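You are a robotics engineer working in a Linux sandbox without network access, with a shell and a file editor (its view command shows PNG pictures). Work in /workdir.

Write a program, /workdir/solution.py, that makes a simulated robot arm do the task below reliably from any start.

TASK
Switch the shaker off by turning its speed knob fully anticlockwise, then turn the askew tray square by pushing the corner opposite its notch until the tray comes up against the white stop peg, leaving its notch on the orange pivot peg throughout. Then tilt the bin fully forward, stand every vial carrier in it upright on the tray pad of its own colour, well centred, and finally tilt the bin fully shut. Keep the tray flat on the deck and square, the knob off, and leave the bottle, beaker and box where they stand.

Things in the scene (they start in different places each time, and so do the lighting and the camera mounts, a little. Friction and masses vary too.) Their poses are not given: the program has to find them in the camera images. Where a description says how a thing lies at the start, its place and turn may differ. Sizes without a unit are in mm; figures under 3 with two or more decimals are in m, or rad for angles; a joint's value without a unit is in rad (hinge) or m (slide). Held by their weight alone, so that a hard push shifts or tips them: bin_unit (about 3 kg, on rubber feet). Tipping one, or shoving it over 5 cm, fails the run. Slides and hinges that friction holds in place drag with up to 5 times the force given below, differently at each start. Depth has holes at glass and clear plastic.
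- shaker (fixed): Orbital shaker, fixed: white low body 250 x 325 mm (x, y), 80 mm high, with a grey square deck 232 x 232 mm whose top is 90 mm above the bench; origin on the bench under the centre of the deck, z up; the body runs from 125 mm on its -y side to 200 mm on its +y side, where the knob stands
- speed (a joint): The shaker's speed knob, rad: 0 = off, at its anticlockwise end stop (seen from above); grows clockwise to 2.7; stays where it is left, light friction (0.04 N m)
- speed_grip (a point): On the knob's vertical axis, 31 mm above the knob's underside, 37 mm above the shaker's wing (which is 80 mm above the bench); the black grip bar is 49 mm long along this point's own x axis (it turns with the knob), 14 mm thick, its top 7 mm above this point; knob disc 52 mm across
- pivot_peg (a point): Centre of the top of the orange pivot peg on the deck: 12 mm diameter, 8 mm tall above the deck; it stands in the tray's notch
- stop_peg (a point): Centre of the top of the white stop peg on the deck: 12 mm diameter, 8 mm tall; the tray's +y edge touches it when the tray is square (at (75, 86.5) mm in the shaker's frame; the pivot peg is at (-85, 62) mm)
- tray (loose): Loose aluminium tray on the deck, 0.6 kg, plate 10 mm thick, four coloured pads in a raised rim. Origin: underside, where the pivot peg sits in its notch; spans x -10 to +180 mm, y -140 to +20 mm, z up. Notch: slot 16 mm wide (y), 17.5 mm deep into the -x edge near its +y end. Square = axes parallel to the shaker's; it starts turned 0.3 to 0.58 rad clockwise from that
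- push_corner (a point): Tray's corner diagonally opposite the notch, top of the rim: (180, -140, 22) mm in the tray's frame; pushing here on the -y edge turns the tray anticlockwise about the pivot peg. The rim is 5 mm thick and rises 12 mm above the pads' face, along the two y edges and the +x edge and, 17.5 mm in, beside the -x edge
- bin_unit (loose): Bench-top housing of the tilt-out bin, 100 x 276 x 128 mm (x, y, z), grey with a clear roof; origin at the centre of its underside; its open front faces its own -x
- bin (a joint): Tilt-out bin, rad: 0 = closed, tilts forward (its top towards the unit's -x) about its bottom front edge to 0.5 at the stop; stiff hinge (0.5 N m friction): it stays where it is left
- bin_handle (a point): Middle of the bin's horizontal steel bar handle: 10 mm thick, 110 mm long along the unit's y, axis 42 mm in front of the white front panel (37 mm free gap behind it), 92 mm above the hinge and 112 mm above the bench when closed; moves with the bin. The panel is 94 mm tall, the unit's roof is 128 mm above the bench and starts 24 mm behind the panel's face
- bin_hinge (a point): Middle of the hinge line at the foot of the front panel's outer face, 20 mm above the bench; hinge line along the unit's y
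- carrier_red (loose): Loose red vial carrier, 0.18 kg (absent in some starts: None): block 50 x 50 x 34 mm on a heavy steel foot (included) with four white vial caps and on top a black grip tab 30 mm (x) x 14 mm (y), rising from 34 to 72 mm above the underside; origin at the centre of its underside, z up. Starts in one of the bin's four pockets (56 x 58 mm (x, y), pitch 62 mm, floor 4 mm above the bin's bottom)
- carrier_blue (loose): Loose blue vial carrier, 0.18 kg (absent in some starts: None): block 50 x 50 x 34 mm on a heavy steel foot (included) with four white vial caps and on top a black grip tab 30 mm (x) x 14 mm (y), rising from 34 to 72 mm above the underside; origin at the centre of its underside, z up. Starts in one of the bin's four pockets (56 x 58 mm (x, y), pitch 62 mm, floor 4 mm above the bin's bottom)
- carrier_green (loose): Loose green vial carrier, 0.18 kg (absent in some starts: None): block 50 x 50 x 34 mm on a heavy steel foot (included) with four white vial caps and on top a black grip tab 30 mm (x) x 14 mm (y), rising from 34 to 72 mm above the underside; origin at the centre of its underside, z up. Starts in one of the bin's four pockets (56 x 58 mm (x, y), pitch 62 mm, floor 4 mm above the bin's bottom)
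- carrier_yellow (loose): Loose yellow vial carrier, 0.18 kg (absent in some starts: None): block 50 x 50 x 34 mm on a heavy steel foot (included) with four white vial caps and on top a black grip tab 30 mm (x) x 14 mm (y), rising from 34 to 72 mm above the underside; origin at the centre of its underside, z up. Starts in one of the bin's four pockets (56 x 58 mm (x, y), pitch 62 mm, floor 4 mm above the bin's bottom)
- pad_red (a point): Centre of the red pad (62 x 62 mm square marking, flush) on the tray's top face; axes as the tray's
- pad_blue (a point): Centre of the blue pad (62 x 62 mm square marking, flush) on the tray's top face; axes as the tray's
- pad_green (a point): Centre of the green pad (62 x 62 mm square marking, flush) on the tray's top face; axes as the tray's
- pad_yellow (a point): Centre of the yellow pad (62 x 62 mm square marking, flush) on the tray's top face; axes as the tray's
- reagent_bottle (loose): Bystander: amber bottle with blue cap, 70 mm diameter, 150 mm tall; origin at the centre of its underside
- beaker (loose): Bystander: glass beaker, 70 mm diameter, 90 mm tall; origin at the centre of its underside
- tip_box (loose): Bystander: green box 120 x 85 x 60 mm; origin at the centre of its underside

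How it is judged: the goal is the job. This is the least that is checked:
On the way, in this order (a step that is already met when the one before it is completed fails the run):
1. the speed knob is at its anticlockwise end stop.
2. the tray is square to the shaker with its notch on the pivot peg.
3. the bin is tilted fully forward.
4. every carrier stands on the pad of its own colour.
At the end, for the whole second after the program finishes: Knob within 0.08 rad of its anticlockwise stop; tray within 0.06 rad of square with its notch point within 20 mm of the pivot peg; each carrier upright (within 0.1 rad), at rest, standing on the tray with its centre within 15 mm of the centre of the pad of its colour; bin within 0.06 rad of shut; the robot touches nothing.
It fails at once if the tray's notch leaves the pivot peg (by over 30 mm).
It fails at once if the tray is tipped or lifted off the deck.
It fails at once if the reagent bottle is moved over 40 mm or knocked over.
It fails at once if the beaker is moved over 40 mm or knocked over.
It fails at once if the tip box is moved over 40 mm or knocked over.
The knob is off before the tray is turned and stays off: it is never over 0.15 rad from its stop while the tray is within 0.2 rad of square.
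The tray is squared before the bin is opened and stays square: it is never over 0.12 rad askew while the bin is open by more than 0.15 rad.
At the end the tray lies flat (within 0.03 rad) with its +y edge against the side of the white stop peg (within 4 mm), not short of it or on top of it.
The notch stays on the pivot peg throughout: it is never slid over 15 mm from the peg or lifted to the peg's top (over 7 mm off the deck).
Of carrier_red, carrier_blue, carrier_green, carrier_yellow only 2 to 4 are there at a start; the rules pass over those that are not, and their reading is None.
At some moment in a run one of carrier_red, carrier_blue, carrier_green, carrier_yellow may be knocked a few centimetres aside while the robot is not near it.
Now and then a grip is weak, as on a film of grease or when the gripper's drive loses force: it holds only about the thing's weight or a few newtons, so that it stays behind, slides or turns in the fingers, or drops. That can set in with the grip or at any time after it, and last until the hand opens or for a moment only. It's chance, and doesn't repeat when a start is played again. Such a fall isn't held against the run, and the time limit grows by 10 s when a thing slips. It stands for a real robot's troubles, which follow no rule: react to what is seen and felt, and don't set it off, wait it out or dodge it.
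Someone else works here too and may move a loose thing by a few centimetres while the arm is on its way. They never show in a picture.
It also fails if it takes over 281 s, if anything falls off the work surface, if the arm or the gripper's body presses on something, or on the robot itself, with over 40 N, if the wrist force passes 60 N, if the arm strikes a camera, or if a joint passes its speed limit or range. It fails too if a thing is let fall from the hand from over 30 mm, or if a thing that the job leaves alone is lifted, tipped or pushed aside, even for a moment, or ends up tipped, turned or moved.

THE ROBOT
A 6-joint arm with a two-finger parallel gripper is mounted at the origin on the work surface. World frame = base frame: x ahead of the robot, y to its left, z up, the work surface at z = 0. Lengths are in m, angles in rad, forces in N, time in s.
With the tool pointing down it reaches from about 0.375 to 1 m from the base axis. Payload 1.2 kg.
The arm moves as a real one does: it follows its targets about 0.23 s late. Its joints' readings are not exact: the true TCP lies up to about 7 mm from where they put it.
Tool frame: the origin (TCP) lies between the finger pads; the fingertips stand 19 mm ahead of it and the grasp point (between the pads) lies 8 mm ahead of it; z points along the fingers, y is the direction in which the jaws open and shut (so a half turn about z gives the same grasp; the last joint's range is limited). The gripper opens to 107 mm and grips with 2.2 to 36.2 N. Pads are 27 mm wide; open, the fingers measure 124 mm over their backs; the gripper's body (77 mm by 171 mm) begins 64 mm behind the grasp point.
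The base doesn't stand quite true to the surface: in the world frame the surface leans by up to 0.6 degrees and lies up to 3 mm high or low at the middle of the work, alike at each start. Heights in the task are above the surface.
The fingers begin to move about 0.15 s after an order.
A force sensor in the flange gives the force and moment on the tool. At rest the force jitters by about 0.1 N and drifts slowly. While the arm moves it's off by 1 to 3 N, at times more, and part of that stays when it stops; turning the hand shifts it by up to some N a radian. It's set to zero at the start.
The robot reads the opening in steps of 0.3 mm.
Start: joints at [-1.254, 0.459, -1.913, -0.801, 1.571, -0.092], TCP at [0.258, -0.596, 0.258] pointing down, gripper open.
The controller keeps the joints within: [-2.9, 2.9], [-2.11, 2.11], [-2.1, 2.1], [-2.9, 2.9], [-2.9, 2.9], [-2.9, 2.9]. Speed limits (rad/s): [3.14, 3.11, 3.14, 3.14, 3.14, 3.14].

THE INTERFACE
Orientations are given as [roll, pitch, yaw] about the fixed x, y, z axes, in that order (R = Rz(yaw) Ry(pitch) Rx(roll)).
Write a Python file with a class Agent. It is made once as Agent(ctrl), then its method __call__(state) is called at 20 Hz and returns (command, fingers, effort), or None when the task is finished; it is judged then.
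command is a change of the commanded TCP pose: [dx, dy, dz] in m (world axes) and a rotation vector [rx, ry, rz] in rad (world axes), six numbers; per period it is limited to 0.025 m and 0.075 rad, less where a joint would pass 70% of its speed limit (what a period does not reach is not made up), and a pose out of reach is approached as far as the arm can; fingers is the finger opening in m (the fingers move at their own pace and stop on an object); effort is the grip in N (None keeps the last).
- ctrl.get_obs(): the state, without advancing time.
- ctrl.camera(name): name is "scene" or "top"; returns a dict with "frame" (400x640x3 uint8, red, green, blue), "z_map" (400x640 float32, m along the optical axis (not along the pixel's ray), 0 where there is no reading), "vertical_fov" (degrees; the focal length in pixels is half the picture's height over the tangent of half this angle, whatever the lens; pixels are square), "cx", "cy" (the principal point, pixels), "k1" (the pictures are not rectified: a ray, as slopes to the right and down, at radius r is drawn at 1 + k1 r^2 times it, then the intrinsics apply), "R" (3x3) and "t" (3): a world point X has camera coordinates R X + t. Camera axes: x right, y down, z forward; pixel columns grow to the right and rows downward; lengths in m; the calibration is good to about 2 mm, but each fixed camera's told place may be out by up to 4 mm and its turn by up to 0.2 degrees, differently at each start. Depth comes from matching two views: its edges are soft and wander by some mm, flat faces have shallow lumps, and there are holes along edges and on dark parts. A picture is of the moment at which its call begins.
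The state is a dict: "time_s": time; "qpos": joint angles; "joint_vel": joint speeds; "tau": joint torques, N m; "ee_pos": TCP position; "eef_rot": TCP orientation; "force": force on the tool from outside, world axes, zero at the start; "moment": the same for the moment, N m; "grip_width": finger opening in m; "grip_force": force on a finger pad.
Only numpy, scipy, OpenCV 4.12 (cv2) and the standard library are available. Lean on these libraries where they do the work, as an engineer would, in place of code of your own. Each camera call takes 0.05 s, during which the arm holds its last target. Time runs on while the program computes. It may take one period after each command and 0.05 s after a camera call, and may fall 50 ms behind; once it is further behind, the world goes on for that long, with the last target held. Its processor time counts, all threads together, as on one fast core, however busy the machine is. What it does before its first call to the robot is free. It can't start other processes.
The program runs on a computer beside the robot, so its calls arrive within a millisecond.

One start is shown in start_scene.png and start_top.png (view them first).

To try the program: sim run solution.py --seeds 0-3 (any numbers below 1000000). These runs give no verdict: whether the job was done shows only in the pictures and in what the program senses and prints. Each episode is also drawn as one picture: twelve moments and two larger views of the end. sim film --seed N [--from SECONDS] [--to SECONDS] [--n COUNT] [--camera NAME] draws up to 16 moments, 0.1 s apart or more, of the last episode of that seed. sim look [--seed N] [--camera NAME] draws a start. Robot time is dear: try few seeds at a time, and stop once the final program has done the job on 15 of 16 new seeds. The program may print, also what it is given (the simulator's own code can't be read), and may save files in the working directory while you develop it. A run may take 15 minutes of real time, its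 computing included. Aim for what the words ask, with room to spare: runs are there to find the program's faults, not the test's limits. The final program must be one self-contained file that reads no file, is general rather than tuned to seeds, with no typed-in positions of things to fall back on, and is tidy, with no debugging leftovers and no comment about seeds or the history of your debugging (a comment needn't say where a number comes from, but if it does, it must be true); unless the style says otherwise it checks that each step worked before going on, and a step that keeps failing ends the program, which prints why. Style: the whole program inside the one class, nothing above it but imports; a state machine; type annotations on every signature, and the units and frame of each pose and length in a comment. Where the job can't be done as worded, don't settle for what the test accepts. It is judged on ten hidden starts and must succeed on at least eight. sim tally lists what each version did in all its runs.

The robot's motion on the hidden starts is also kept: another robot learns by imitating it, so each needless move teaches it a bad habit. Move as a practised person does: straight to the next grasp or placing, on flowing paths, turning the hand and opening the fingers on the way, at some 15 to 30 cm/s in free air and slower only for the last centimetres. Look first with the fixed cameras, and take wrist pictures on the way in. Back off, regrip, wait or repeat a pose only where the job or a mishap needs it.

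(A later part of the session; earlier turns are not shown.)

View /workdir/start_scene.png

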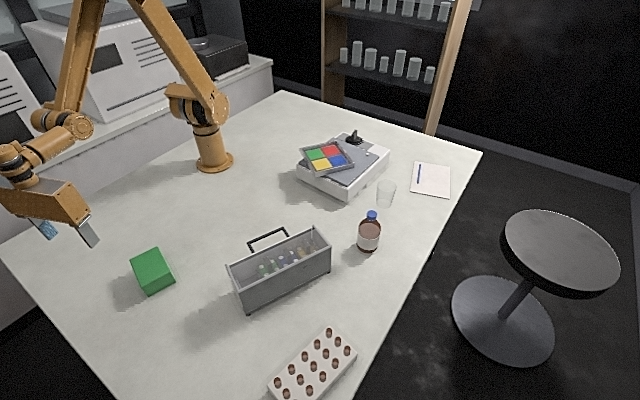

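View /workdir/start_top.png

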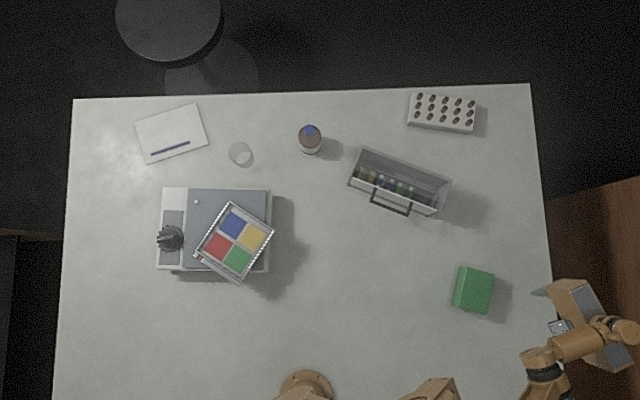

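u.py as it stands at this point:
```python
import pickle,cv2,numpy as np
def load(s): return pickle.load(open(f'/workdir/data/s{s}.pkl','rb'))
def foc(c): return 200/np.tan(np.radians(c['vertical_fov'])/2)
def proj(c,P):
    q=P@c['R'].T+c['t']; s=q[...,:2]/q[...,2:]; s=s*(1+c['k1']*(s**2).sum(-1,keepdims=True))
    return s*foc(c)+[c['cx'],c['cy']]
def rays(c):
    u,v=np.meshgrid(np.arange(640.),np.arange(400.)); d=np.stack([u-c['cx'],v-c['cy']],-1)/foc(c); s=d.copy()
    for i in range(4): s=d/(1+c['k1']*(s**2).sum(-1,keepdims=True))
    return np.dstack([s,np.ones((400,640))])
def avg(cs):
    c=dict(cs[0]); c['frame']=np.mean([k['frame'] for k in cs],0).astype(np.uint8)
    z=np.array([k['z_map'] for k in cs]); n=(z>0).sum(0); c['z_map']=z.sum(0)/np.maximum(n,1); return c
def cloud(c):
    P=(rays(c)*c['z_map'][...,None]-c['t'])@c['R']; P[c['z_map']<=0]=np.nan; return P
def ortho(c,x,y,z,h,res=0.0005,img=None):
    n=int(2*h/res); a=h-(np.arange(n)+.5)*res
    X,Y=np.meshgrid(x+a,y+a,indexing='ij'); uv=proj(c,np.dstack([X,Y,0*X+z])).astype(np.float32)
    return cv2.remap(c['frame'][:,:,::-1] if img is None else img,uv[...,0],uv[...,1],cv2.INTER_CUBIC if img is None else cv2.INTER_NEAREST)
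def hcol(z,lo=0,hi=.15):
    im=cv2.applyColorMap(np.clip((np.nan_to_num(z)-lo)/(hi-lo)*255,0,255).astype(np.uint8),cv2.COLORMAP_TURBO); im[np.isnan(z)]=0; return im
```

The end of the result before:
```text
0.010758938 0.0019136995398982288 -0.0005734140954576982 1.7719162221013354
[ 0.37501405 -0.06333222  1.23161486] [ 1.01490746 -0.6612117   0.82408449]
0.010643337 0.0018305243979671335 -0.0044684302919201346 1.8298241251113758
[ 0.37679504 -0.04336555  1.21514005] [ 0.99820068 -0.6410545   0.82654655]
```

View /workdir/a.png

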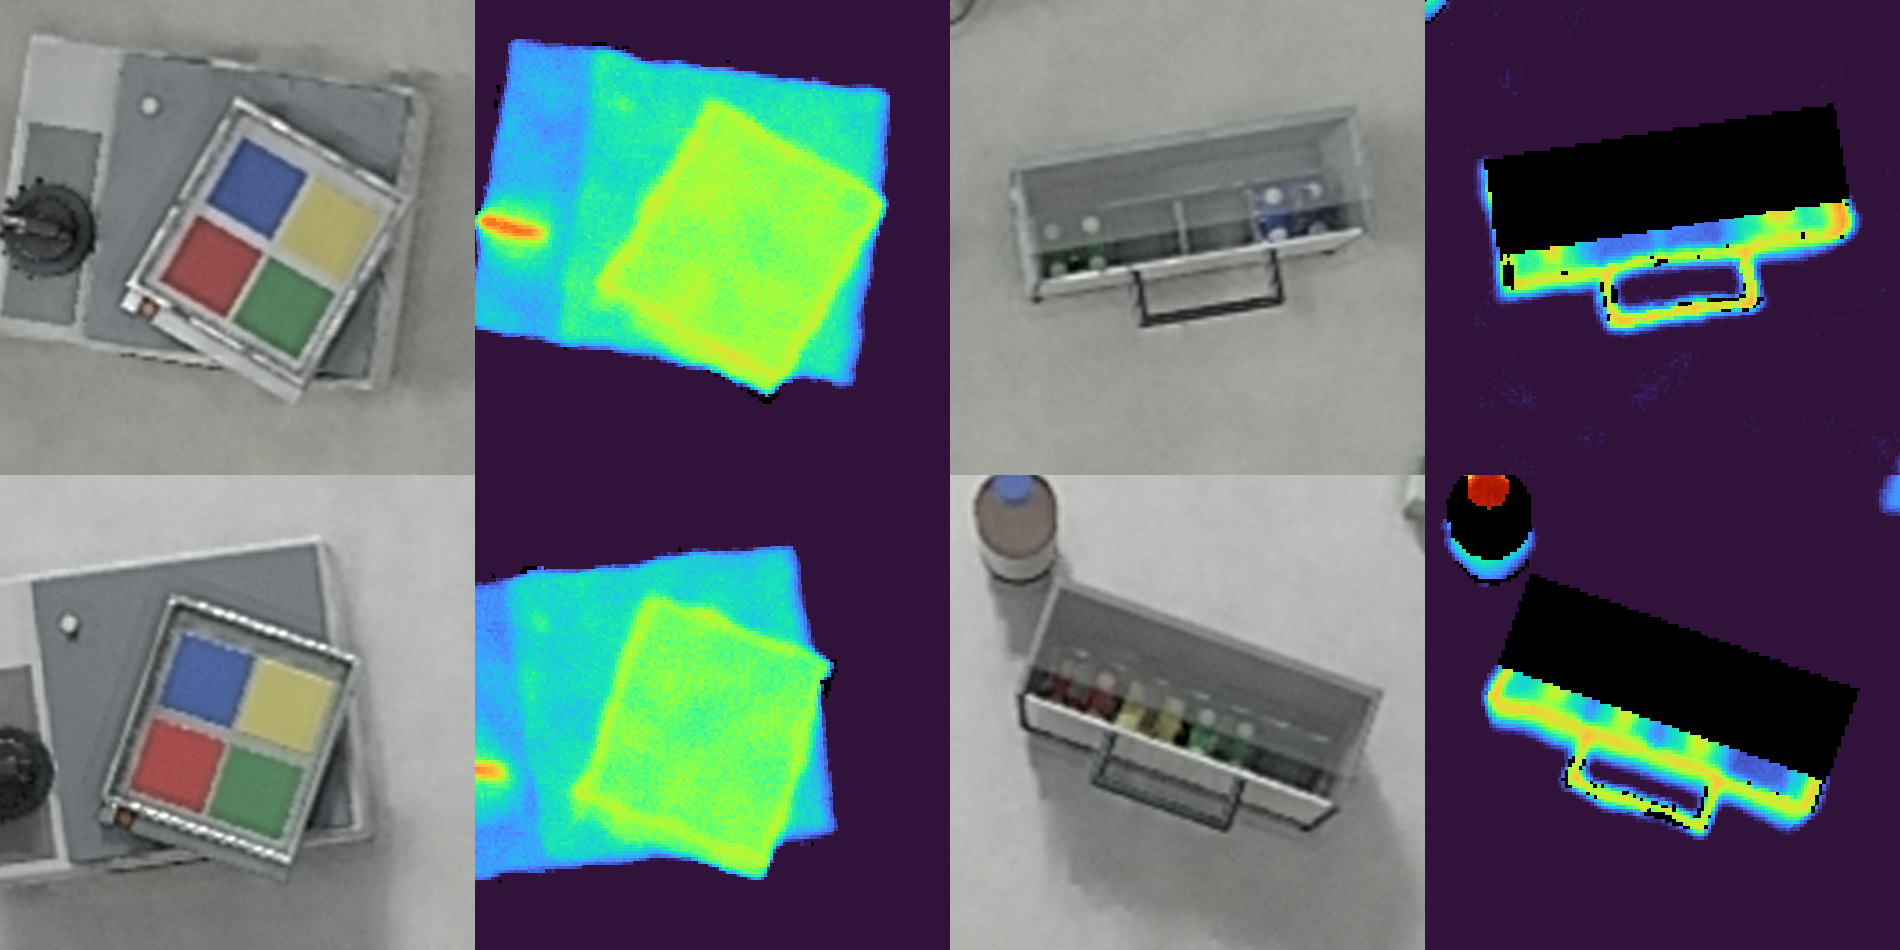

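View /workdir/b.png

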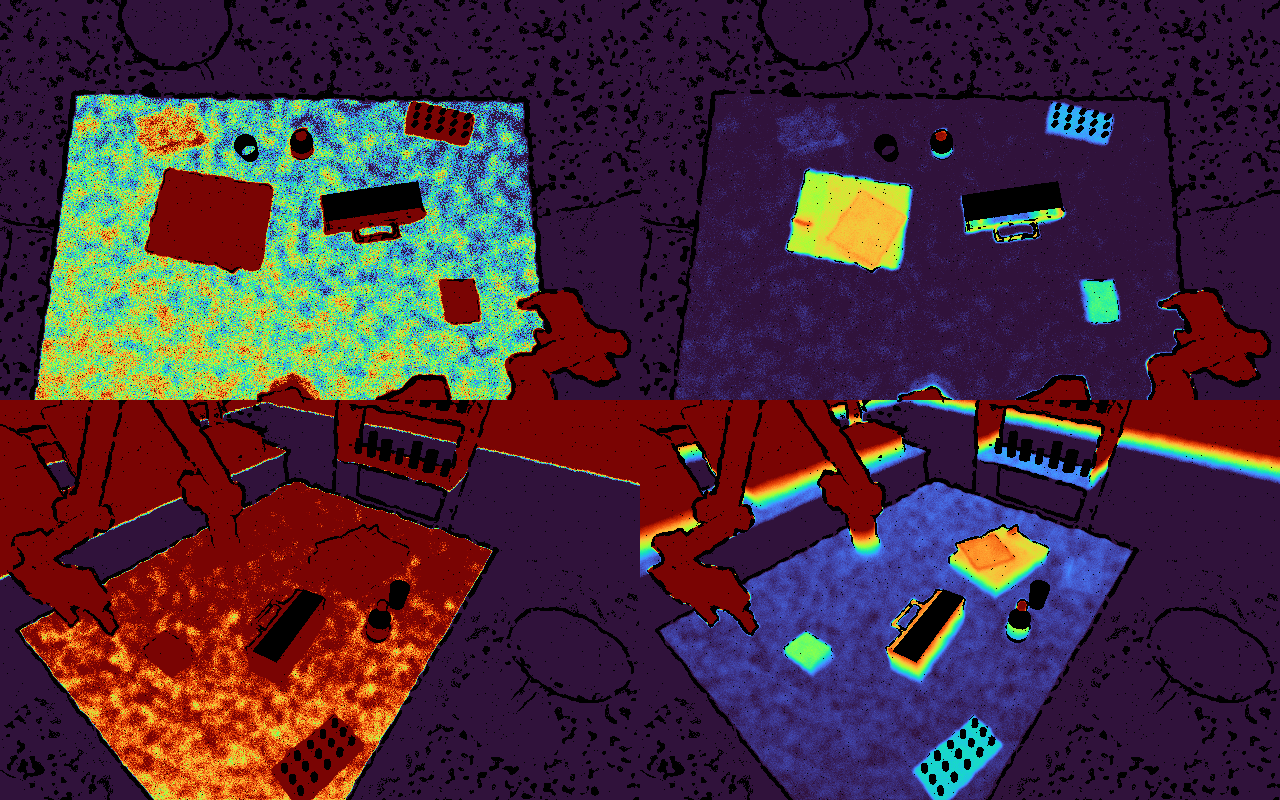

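```bash
cd /workdir; cat > probe2.py <<'E'
import numpy as np, pickle
from scipy.spatial.transform import Rotation as Ro
class Agent:
    def __init__(s, ctrl):
        s.c=ctrl; s.g=s.run(); s.log=[]; s.pics=[]; s.w=.107
    def go(s,p,yaw,pitch=0,T=2,hold=.6):
        R1=Ro.from_euler('z',yaw)*Ro.from_euler('y',pitch)*Ro.from_euler('x',np.pi)
        dp=np.array(p)-s.p; dr=(R1*s.R.inv()).as_rotvec(); n=int(T*20); a=np.linspace(0,1,n+1); a=np.diff(a*a*(3-2*a))
        for k in a:
            s.p=s.p+dp*k; s.R=Ro.from_rotvec(dr*k)*s.R
            yield np.r_[dp*k,dr*k]
        for i in range(int(hold*20)): yield np.zeros(6)
        s.pics.append((s.st,s.c.camera('top'),s.c.camera('scene')))
    def run(s):
        s.p=s.st['ee_pos'].copy(); s.R=Ro.from_euler('xyz',s.st['eef_rot'])
        yield from s.go((.76,-.38,.45),-.8,0,3)
        s.w=0
        yield from s.go((.76,-.38,.45),-.8,0,.5,1.5)
        s.w=.036
        yield from s.go((.76,-.38,.45),.8,0,2)
        yield from s.go((.48,-.15,.25),0,-.5,2.5)
        yield from s.go((.42,-.1,.22),0,-.5,1)
        yield from s.go((.5,.2,.2),0,.4,2.5)
        yield from s.go((.5,.2,.2),0,0,1)
        yield from s.go((.5,.38,.2),2,0,2)
    def __call__(s, st):
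        s.st=st
        c=next(s.g,None)
        s.log.append((st,s.p,s.R.as_rotvec(),s.w))
        if c is None:
            pickle.dump((s.log,s.pics),open('/workdir/data/move.pkl','wb')); return None
        return c,s.w,20
E
sim run probe2.py --seeds 0; python3 - <<'E'
from u import *
np.set_printoptions(precision=4,suppress=True,linewidth=200)
log,pics=pickle.load(open('data/move.pkl','rb'))
for st,p,r,w in log[::4]: print('%.2f'%st['time_s'],p,(st['ee_pos']-p)*1000,st['qpos'].round(2),st['force'].round(1),st['moment'].round(3),round(st['grip_width'],4),round(st['grip_force'],1))
ims=[]
for st,t,s in pics:
    for c in(s,):
        u,v=proj(c,st['ee_pos']+[0,0,.04]); h=45/(c['R']@st['ee_pos']+c['t'])[2]
        M=np.array([[h/230,0,u-h],[0,h/230,v-h]]); ims.append(cv2.warpAffine(c['frame'][:,:,::-1],M,(460,460),flags=cv2.INTER_CUBIC|cv2.WARP_INVERSE_MAP))
cv2.imwrite('a.png',np.vstack([np.hstack(ims[:4]),np.hstack(ims[4:])]))
cv2.imwrite('b.png',np.vstack([np.hstack([p[1]['frame'][:,:,::-1] for p in pics[i:i+3]]) for i in(2,5)]))
E
ls pics
```

View /workdir/a.png

View /workdir/b.png

```text
seed 0: ran (22.3 s)
  peaks (forces smoothed over 0.04 s; joint_speed as a share of its limit): {'wrist_N': 0.96, 'joint_speed': 0.39}
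seed 0 drawn, picture: /workdir/pics/film_15_0.png
1 run
0.00 [ 0.2587 -0.5962  0.2572] [-0.4134 -0.1783 -0.159 ] [-1.25  0.46 -1.91 -0.8   1.57 -0.09] [0. 0. 0.] [-0.    -0.001  0.001] 0.1069 0.0
0.20 [ 0.2682 -0.5921  0.2608] [-9.5631 -4.2544 -3.6896] [-1.25  0.46 -1.91 -0.8   1.57 -0.09] [-0.8  0.  -0.3] [-0.019  0.013 -0.018] 0.1069 0.0
0.40 [ 0.2888 -0.5832  0.2688] [-23.4543 -10.2633  -9.1867] [-1.24  0.46 -1.91 -0.79  1.57 -0.09] [-0.9 -0.1  0.2] [-0.013  0.02  -0.001] 0.1069 0.0
0.60 [ 0.3188 -0.5703  0.2803] [-36.2621 -15.9312 -13.6246] [-1.21  0.45 -1.9  -0.78  1.57 -0.07] [-1.1 -0.4 -0.3] [-0.012  0.039  0.016] 0.1069 0.0
0.80 [ 0.3563 -0.5541  0.2947] [-47.1622 -20.8108 -17.7379] [-1.17  0.43 -1.88 -0.75  1.57 -0.04] [-1.3  0.3 -0.4] [-0.026  0.033  0.009] 0.1069 0.0
1.00 [ 0.3997 -0.5354  0.3114] [-55.7696 -24.7963 -21.0655] [-1.11  0.42 -1.86 -0.71  1.57 -0.01] [-0.7  0.1 -1. ] [-0.008  0.036  0.012] 0.1069 0.0
1.20 [ 0.447  -0.515   0.3296] [-62.0103 -27.6672 -23.4535] [-1.04  0.42 -1.82 -0.66  1.57  0.03] [-0.1  0.9 -0.8] [0.005 0.051 0.005] 0.1069 0.0
1.40 [ 0.4966 -0.4936  0.3487] [-65.9422 -29.4574 -24.5663] [-0.97  0.41 -1.76 -0.61  1.57  0.07] [-1.   1.3 -1. ] [ 0.009  0.056 -0.002] 0.1069 0.0
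1.60 [ 0.5467 -0.472   0.3679] [-67.411  -30.0921 -23.9499] [-0.9   0.42 -1.69 -0.54  1.57  0.11] [-1.2  1.1 -0.3] [0.017 0.03  0.014] 0.1069 0.0
1.80 [ 0.5954 -0.451   0.3867] [-66.4539 -29.612  -23.5908] [-0.82  0.44 -1.6  -0.47  1.57  0.14] [-1.8  0.4 -0.5] [ 0.001  0.062 -0.002] 0.1069 0.0
2.00 [ 0.6409 -0.4313  0.4042] [-62.9951 -27.9795 -22.1945] [-0.75  0.46 -1.51 -0.4   1.57  0.18] [-1.6 -0.2  0.1] [ 0.022  0.053 -0.001] 0.1069 0.0
2.20 [ 0.6816 -0.4138  0.4198] [-57.1355 -25.2304 -19.846 ] [-0.69  0.5  -1.4  -0.33  1.57  0.21] [-2.8 -0.1 -0.1] [0.01  0.067 0.018] 0.1069 0.0
2.40 [ 0.7156 -0.3991  0.4329] [-48.7928 -21.3164 -16.6313] [-0.64  0.54 -1.29 -0.26  1.57  0.23] [-1.8  0.2 -0.8] [ 0.008  0.048 -0.01 ] 0.1069 0.0
2.60 [ 0.7411 -0.3881  0.4427] [-38.0341 -16.3239 -12.5474] [-0.6   0.57 -1.18 -0.19  1.57  0.24] [-2.2 -0.4 -0.2] [0.009 0.059 0.005] 0.1069 0.0
2.80 [ 0.7564 -0.3816  0.4486] [-24.8934 -10.2903  -7.7063] [-0.56  0.61 -1.09 -0.13  1.57  0.26] [-1.2 -0.  -0.8] [0.003 0.05  0.   ] 0.1069 0.0
3.00 [ 0.76 -0.38  0.45] [-9.7155 -3.4269 -2.1771] [-0.54  0.64 -1.02 -0.09  1.57  0.26] [-2.1 -0.9 -0. ] [0.006 0.058 0.014] 0.1069 0.0
3.20 [ 0.76 -0.38  0.45] [-2.1591 -0.6377 -0.0719] [-0.54  0.65 -0.99 -0.07  1.57  0.27] [-2.2 -0.4 -0.2] [ 0.018  0.061 -0.006] 0.1069 0.0
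3.40 [ 0.76 -0.38  0.45] [-0.6301 -0.3785  0.7207] [-0.53  0.65 -0.99 -0.07  1.57  0.27] [-2.3 -0.1 -0.1] [0.01  0.084 0.01 ] 0.1069 0.0
3.60 [ 0.76 -0.38  0.45] [-0.2168 -0.2521  0.6393] [-0.53  0.65 -0.99 -0.07  1.57  0.27] [-2.7  0.1 -0.3] [0.011 0.077 0.015] 0.1069 0.0
3.90 [ 0.76 -0.38  0.45] [ 0.0044 -0.1194  0.4667] [-0.53  0.65 -0.99 -0.07  1.57  0.27] [-2.3 -0.4 -0.4] [ 0.006  0.083 -0.003] 0.1023 0.0
4.10 [ 0.76 -0.38  0.45] [ 0.0241 -0.0997  0.502 ] [-0.53  0.65 -0.99 -0.07  1.57  0.27] [-2.5 -0.2 -0.2] [0.003 0.095 0.015] 0.0634 0.0
4.30 [ 0.76 -0.38  0.45] [ 0.0448 -0.1208  0.4666] [-0.53  0.65 -0.99 -0.07  1.57  0.27] [-2.5  0.1 -0. ] [0.002 0.087 0.008] 0.0213 0.0
4.50 [ 0.76 -0.38  0.45] [ 0.0404 -0.0677  0.4813] [-0.53  0.65 -0.99 -0.07  1.57  0.27] [-2.2  0.  -0. ] [-0.009  0.08  -0.002] 0.0006 0.0
4.70 [ 0.76 -0.38  0.45] [ 0.0452 -0.1043  0.4737] [-0.53  0.65 -0.99 -0.07  1.57  0.27] [-2.6  0.3 -0.1] [0.02  0.074 0.027] 0.0003 0.0
4.90 [ 0.76 -0.38  0.45] [ 0.0463 -0.082   0.4687] [-0.53  0.65 -0.99 -0.07  1.57  0.27] [-2.3  0.2 -0.4] [0.011 0.07  0.016] 0.0003 0.0
5.10 [ 0.76 -0.38  0.45] [ 0.0341 -0.1282  0.4951] [-0.53  0.65 -0.99 -0.07  1.57  0.27] [-2.4 -0.1 -0.3] [ 0.015  0.075 -0.002] 0.0003 0.0
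5.30 [ 0.76 -0.38  0.45] [ 0.0279 -0.0872  0.4637] [-0.53  0.65 -0.99 -0.07  1.57  0.27] [-2.3  0.2 -0.5] [0.003 0.073 0.009] 0.0003 0.0
5.50 [ 0.76 -0.38  0.45] [ 0.0709 -0.0798  0.5021] [-0.53  0.65 -0.99 -0.07  1.57  0.27] [-2.6 -0.  -0.6] [-0.001  0.088  0.017] 0.0003 0.0
5.70 [ 0.76 -0.38  0.45] [ 0.0535 -0.0539  0.5351] [-0.53  0.65 -0.99 -0.07  1.57  0.27] [-2.8  0.3 -0.2] [-0.006  0.079  0.01 ] 0.0003 0.0
6.00 [ 0.76 -0.38  0.45] [ 0.0454 -0.0851  0.453 ] [-0.53  0.65 -0.99 -0.07  1.57  0.26] [-1.9  0.2  0.1] [-0.007  0.077 -0.004] 0.0049 0.0
6.20 [ 0.76 -0.38  0.45] [ 0.0288 -0.1287  0.5054] [-0.53  0.65 -0.99 -0.07  1.57  0.21] [-2.3 -0.   0. ] [-0.005  0.079  0.   ] 0.0345 0.0
6.40 [ 0.76 -0.38  0.45] [ 0.0449 -0.0963  0.4862] [-0.53  0.65 -0.99 -0.07  1.57  0.1 ] [-3.2 -0.4 -0.5] [0.006 0.098 0.026] 0.036 0.0
6.60 [ 0.76 -0.38  0.45] [ 0.0681 -0.0696  0.5055] [-0.53  0.65 -0.99 -0.07  1.57 -0.07] [-4.  -1.  -0.2] [0.003 0.103 0.033] 0.036 0.0
6.80 [ 0.76 -0.38  0.45] [ 0.042  -0.0806  0.5006] [-0.53  0.65 -0.99 -0.07  1.57 -0.28] [-5.  -1.3 -0.1] [-0.016  0.156  0.039] 0.036 0.0
7.00 [ 0.76 -0.38  0.45] [ 0.0764 -0.0527  0.4689] [-0.53  0.65 -0.99 -0.07  1.57 -0.51] [-5.5 -1.6 -0.1] [-0.054  0.172  0.042] 0.036 0.0
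7.20 [ 0.76 -0.38  0.45] [ 0.0568 -0.0057  0.5241] [-0.53  0.65 -0.98 -0.07  1.57 -0.74] [-6.  -2.6 -0.3] [-0.078  0.186  0.047] 0.036 0.0
7.40 [ 0.76 -0.38  0.45] [0.1041 0.0781 0.5502] [-0.53  0.65 -0.98 -0.07  1.57 -0.96] [-6.2 -4.   0.5] [-0.129  0.201  0.075] 0.036 0.0
7.60 [ 0.76 -0.38  0.45] [0.1347 0.0844 0.5349] [-0.53  0.65 -0.98 -0.07  1.57 -1.14] [-6.2 -4.8 -0.4] [-0.14   0.198  0.062] 0.036 0.0
7.80 [ 0.76 -0.38  0.45] [0.1183 0.0752 0.4859] [-0.53  0.65 -0.98 -0.07  1.57 -1.26] [-5.9 -5.  -0.2] [-0.166  0.21   0.083] 0.036 0.0
8.00 [ 0.76 -0.38  0.45] [0.133  0.0999 0.4172] [-0.53  0.65 -0.98 -0.07  1.57 -1.32] [-6.3 -5.7 -0.1] [-0.183  0.207  0.095] 0.036 0.0
8.20 [ 0.76 -0.38  0.45] [0.1537 0.1402 0.4525] [-0.53  0.65 -0.98 -0.07  1.57 -1.33] [-5.9 -5.9 -0.1] [-0.172  0.204  0.087] 0.036 0.0
8.40 [ 0.7597 -0.3797  0.4498] [ 0.5082 -0.1245  0.7006] [-0.53  0.65 -0.98 -0.07  1.57 -1.33] [-6.2 -6.1 -0.1] [-0.18   0.208  0.086] 0.036 0.0
8.70 [ 0.7522 -0.3736  0.4444] [ 7.8861 -6.1354  5.2667] [-0.53  0.65 -0.99 -0.07  1.57 -1.33] [-5.8 -6.1  0.3] [-0.187  0.185  0.082] 0.036 0.0
8.90 [ 0.736  -0.3603  0.4329] [ 18.7111 -15.1967  11.8127] [-0.54  0.64 -1.03 -0.1   1.58 -1.32] [-5.7 -6.4 -0.2] [-0.196  0.181  0.078] 0.036 0.0
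9.10 [ 0.7131 -0.3414  0.4165] [ 28.8045 -23.4917  19.7505] [-0.54  0.6  -1.13 -0.18  1.6  -1.28] [-5.9 -5.8 -0.1] [-0.184  0.18   0.076] 0.036 0.0
9.30 [ 0.6849 -0.3183  0.3964] [ 36.9131 -30.1695  25.6701] [-0.54  0.54 -1.28 -0.3   1.63 -1.23] [-5.6 -5.9 -0.7] [-0.183  0.206  0.065] 0.036 0.0
9.50 [ 0.6533 -0.2924  0.3738] [ 42.6612 -34.8754  29.8889] [-0.54  0.48 -1.45 -0.44  1.66 -1.15] [-6.2 -5.  -0.4] [-0.17   0.243  0.059] 0.036 0.0
9.70 [ 0.62  -0.265  0.35 ] [ 45.9773 -37.6057  32.2609] [-0.54  0.43 -1.63 -0.61  1.7  -1.07] [-5.2 -4.5 -0.8] [-0.175  0.276  0.049] 0.036 0.0
9.90 [ 0.5867 -0.2376  0.3262] [ 46.8196 -38.3114  32.6799] [-0.54  0.38 -1.81 -0.79  1.73 -0.97] [-6.3 -3.5 -1.4] [-0.162  0.337  0.036] 0.036 0.0
10.10 [ 0.5551 -0.2117  0.3036] [ 45.4154 -37.5179  31.5629] [-0.54  0.34 -1.99 -0.98  1.76 -0.87] [-5.2 -3.5 -1.3] [-0.106  0.403  0.026] 0.036 0.0
10.30 [ 0.5269 -0.1886  0.2835] [ 59.7426 -43.2215  39.9633] [-0.54  0.33 -2.08 -1.1   1.78 -0.76] [-5.4 -3.6 -1.1] [-0.116  0.425  0.037] 0.036 0.0
10.50 [ 0.504  -0.1697  0.2671] [ 86.8597 -53.471   53.864 ] [-0.53  0.34 -2.1  -1.16  1.79 -0.67] [-5.3 -2.9 -0.9] [-0.11   0.419  0.026] 0.036 0.0
10.70 [ 0.4878 -0.1564  0.2556] [110.2896 -60.7545  63.6495] [-0.51  0.36 -2.1  -1.21  1.8  -0.58] [-4.4 -2.7 -0.9] [-0.099  0.409  0.033] 0.036 0.0
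10.90 [ 0.4803 -0.1503  0.2502] [124.1482 -62.4345  67.6738] [-0.5   0.37 -2.1  -1.24  1.81 -0.52] [-4.6 -2.4 -1.4] [-0.095  0.423  0.007] 0.036 0.0
11.10 [ 0.48 -0.15  0.25] [128.5193 -59.7215  66.3479] [-0.5   0.38 -2.1  -1.25  1.81 -0.48] [-4.9 -2.9 -1.7] [-0.094  0.419  0.019] 0.036 0.0
11.30 [ 0.48 -0.15  0.25] [129.8052 -58.7454  65.9434] [-0.5   0.38 -2.1  -1.26  1.81 -0.47] [-5.2 -2.4 -1.5] [-0.098  0.435  0.034] 0.036 0.0
11.50 [ 0.48 -0.15  0.25] [130.0531 -58.5336  65.8252] [-0.5   0.38 -2.1  -1.26  1.81 -0.47] [-5.3 -2.  -2. ] [-0.109  0.429  0.025] 0.036 0.0
11.80 [ 0.4764 -0.147   0.2482] [133.7782 -61.5279  67.5384] [-0.5   0.38 -2.1  -1.26  1.81 -0.47] [-4.8 -2.1 -1.5] [-0.098  0.442  0.02 ] 0.036 0.0
12.00 [ 0.4631 -0.1359  0.2415] [147.2235 -71.4809  73.8863] [-0.49  0.38 -2.1  -1.26  1.81 -0.46] [-4.8 -2.5 -1.7] [-0.105  0.436  0.021] 0.036 0.0
12.20 [ 0.4455 -0.1213  0.2328] [164.9276 -81.8119  81.7041] [-0.49  0.38 -2.1  -1.25  1.8  -0.46] [-4.5 -2.5 -1.2] [-0.103  0.407  0.005] 0.036 0.0
12.40 [ 0.4294 -0.1078  0.2247] [181.2042 -88.4373  89.924 ] [-0.48  0.38 -2.1  -1.24  1.8  -0.45] [-5.3 -2.1 -1.6] [-0.122  0.408  0.019] 0.036 0.0
12.60 [ 0.4204 -0.1004  0.2202] [190.3033 -88.7139  94.0892] [-0.46  0.37 -2.1  -1.23  1.79 -0.44] [-4.1 -2.  -1.1] [-0.107  0.395  0.028] 0.036 0.0
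12.80 [ 0.42 -0.1   0.22] [190.793  -84.1001  94.0207] [-0.46  0.37 -2.1  -1.22  1.79 -0.44] [-4.6 -1.8 -1.2] [-0.094  0.396  0.019] 0.036 0.0
13.00 [ 0.42 -0.1   0.22] [190.7614 -82.6361  93.8236] [-0.45  0.37 -2.1  -1.21  1.79 -0.43] [-4.4 -2.5 -1.5] [-0.105  0.387  0.016] 0.036 0.0
13.20 [ 0.42 -0.1   0.22] [190.7363 -82.3264  93.7294] [-0.45  0.37 -2.1  -1.21  1.79 -0.43] [-4.4 -2.3 -1.1] [-0.113  0.4    0.015] 0.036 0.0
13.50 [ 0.4208 -0.0969  0.2198] [189.9258 -85.304   94.005 ] [-0.45  0.37 -2.1  -1.21  1.79 -0.43] [-4.6 -2.5 -1.3] [-0.112  0.387  0.006] 0.036 0.0
13.70 [ 0.4243 -0.084   0.2189] [187.0946 -96.0137  94.5863] [-0.45  0.37 -2.1  -1.2   1.78 -0.43] [-4.7 -2.7 -1.5] [-0.122  0.415  0.017] 0.036 0.0
13.90 [ 0.4299 -0.0628  0.2175] [ 184.1907 -107.3094   95.3838] [-0.43  0.36 -2.08 -1.16  1.77 -0.41] [-5.7 -2.8 -0.9] [-0.117  0.388  0.032] 0.036 0.0
14.10 [ 0.4373 -0.0352  0.2157] [ 181.8788 -116.7791   96.0748] [-0.39  0.36 -2.06 -1.09  1.74 -0.38] [-5.5 -2.1  0.2] [-0.122  0.357  0.023] 0.036 0.0
14.30 [ 0.4459 -0.003   0.2135] [ 180.1355 -123.9435   96.9152] [-0.33  0.36 -2.01 -0.98  1.7  -0.33] [-5.  -2.  -0.6] [-0.121  0.306  0.022] 0.036 0.0
14.50 [0.4552 0.032  0.2112] [ 179.1103 -128.6103   98.1782] [-0.27  0.37 -1.95 -0.84  1.67 -0.28] [-5.  -1.6  0.2] [-0.096  0.259  0.047] 0.036 0.0
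14.70 [0.4648 0.068  0.2088] [ 178.7306 -130.7202   98.2918] [-0.21  0.38 -1.87 -0.69  1.64 -0.22] [-5.2 -2.5 -0.2] [-0.097  0.186  0.04 ] 0.036 0.0
14.90 [0.4741 0.103  0.2065] [ 178.946  -130.2549   98.3176] [-0.15  0.41 -1.78 -0.53  1.62 -0.15] [-6.1 -2.9  0. ] [-0.105  0.097  0.065] 0.036 0.0
15.10 [0.4827 0.1352 0.2043] [ 179.7034 -127.2828   98.1442] [-0.09  0.45 -1.68 -0.37  1.62 -0.1 ] [-5.3 -1.2  1.6] [-0.084  0.045  0.084] 0.036 0.0
15.30 [0.4901 0.1628 0.2025] [ 181.0455 -121.896    97.7574] [-0.04  0.5  -1.58 -0.22  1.62 -0.05] [-5.4 -2.4  0.9] [-0.094 -0.009  0.073] 0.036 0.0
15.50 [0.4957 0.184  0.2011] [ 182.9761 -113.7858   97.1679] [-0.    0.54 -1.48 -0.08  1.63 -0.01] [-4.6 -2.8  2.1] [-0.082 -0.073  0.084] 0.036 0.0
15.70 [0.4992 0.1969 0.2002] [ 185.5588 -103.2363   96.3318] [ 0.03  0.59 -1.4   0.03  1.65  0.02] [-4.8 -2.1  2.3] [-0.052 -0.113  0.056] 0.036 0.0
15.90 [0.5 0.2 0.2] [188.6967 -90.4341  95.2322] [ 0.05  0.62 -1.34  0.1   1.66  0.04] [-4.5 -2.   1.8] [-0.046 -0.151  0.062] 0.036 0.0
16.10 [0.5 0.2 0.2] [190.2846 -83.9672  94.3488] [ 0.06  0.63 -1.32  0.14  1.66  0.04] [-4.2 -2.1  2.4] [-0.046 -0.159  0.082] 0.036 0.0
16.30 [0.5 0.2 0.2] [190.6504 -82.8052  94.348 ] [ 0.06  0.64 -1.31  0.14  1.66  0.04] [-4.7 -2.6  2. ] [-0.078 -0.144  0.087] 0.036 0.0
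16.50 [0.5 0.2 0.2] [190.7692 -82.4689  94.1352] [ 0.06  0.64 -1.31  0.15  1.66  0.05] [-4.8 -2.2  2. ] [-0.078 -0.153  0.089] 0.036 0.0
16.80 [0.5 0.2 0.2] [191.2376 -82.2143  93.4406] [ 0.06  0.64 -1.31  0.14  1.66  0.05] [-4.4 -2.1  2.5] [-0.068 -0.16   0.09 ] 0.036 0.0
17.00 [0.5 0.2 0.2] [191.2567 -82.1657  92.3539] [ 0.06  0.62 -1.35  0.08  1.66  0.05] [-4.8 -2.5  2.3] [-0.083 -0.13   0.081] 0.036 0.0
17.20 [0.5 0.2 0.2] [191.413  -82.1048  92.6732] [ 0.06  0.58 -1.43 -0.06  1.66  0.05] [-4.8 -2.6  1.7] [-0.048 -0.072  0.075] 0.036 0.0
17.40 [0.5 0.2 0.2] [191.4125 -82.0766  93.0462] [ 0.06  0.55 -1.52 -0.22  1.65  0.05] [-5.8 -2.3  1.4] [-0.08  -0.004  0.08 ] 0.036 0.0
17.60 [0.5 0.2 0.2] [191.0481 -82.091   93.4117] [ 0.06  0.52 -1.6  -0.37  1.65  0.06] [-5.7 -2.1  0. ] [-0.088  0.07   0.07 ] 0.036 0.0
17.80 [0.5 0.2 0.2] [190.7289 -82.0829  93.706 ] [ 0.06  0.51 -1.64 -0.44  1.64  0.06] [-5.6 -1.4  0.9] [-0.078  0.09   0.077] 0.036 0.0
18.00 [0.5 0.2 0.2] [190.9184 -82.1801  93.5847] [ 0.06  0.51 -1.64 -0.46  1.64  0.06] [-5.3 -1.6  0.9] [-0.079  0.088  0.073] 0.036 0.0
18.20 [0.5    0.2003 0.2   ] [190.9012 -82.5739  93.7349] [ 0.06  0.51 -1.65 -0.46  1.64  0.06] [-5.3 -1.8  0.4] [-0.074  0.083  0.046] 0.036 0.0
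18.50 [0.5    0.2077 0.2   ] [190.8093 -89.5954  93.8757] [ 0.06  0.51 -1.65 -0.46  1.64  0.05] [-5.5 -2.5  0.8] [-0.09   0.09   0.061] 0.036 0.0
18.70 [0.5    0.2232 0.2   ] [190.6478 -99.9326  94.7742] [ 0.07  0.51 -1.64 -0.46  1.63  0.  ] [-4.9 -3.   0.3] [-0.131  0.085  0.068] 0.036 0.0
18.90 [0.5    0.2447 0.2   ] [ 190.7342 -108.7762   94.8583] [ 0.1   0.51 -1.63 -0.44  1.62 -0.11] [-5.3 -3.3  0.3] [-0.121  0.081  0.058] 0.036 0.0
19.10 [0.5    0.2699 0.2   ] [ 190.821  -114.9799   94.8179] [ 0.13  0.52 -1.61 -0.43  1.6  -0.29] [-6.1 -4.5  0.8] [-0.107  0.11   0.08 ] 0.036 0.0
19.30 [0.5    0.2967 0.2   ] [ 190.8642 -118.1347   94.7986] [ 0.17  0.53 -1.59 -0.42  1.57 -0.51] [-7.2 -5.7  0.7] [-0.129  0.119  0.106] 0.036 0.0
19.50 [0.5   0.323 0.2  ] [ 190.714  -118.4636   94.644 ] [ 0.22  0.54 -1.57 -0.41  1.53 -0.75] [-5.6 -6.8  0.6] [-0.16   0.115  0.109] 0.036 0.0
19.70 [0.5    0.3466 0.2   ] [ 190.6121 -115.647    94.5819] [ 0.26  0.55 -1.56 -0.42  1.5  -0.99] [-4.7 -8.5 -0.4] [-0.182  0.113  0.111] 0.036 0.0
19.90 [0.5    0.3654 0.2   ] [ 190.5347 -109.9696   94.5431] [ 0.3   0.56 -1.55 -0.44  1.48 -1.23] [-5.3 -9.5  0.7] [-0.195  0.094  0.101] 0.036 0.0
20.10 [0.5    0.3771 0.2   ] [ 190.3986 -101.2403   94.5205] [ 0.33  0.57 -1.54 -0.46  1.46 -1.42] [ -2.8 -10.6   0.5] [-0.199  0.091  0.103] 0.036 0.0
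20.30 [0.5  0.38 0.2 ] [190.2834 -89.9183  94.4803] [ 0.35  0.58 -1.54 -0.48  1.45 -1.56] [-2.3 -9.5  1. ] [-0.208  0.084  0.092] 0.036 0.0
20.50 [0.5  0.38 0.2 ] [190.3076 -83.7444  94.4116] [ 0.36  0.58 -1.54 -0.49  1.44 -1.62] [ -1.7 -10.1   0.4] [-0.199  0.077  0.085] 0.036 0.0
20.70 [0.5  0.38 0.2 ] [190.7018 -82.6994  94.0894] [ 0.36  0.58 -1.54 -0.49  1.44 -1.63] [-1.6 -9.8  0.3] [-0.21   0.064  0.07 ] 0.036 0.0
20.90 [0.5  0.38 0.2 ] [190.8236 -82.4423  93.8885] [ 0.36  0.58 -1.54 -0.49  1.44 -1.64] [ -1.6 -10.    0.6] [-0.222  0.066  0.092] 0.036 0.0
film_15_0.png
```

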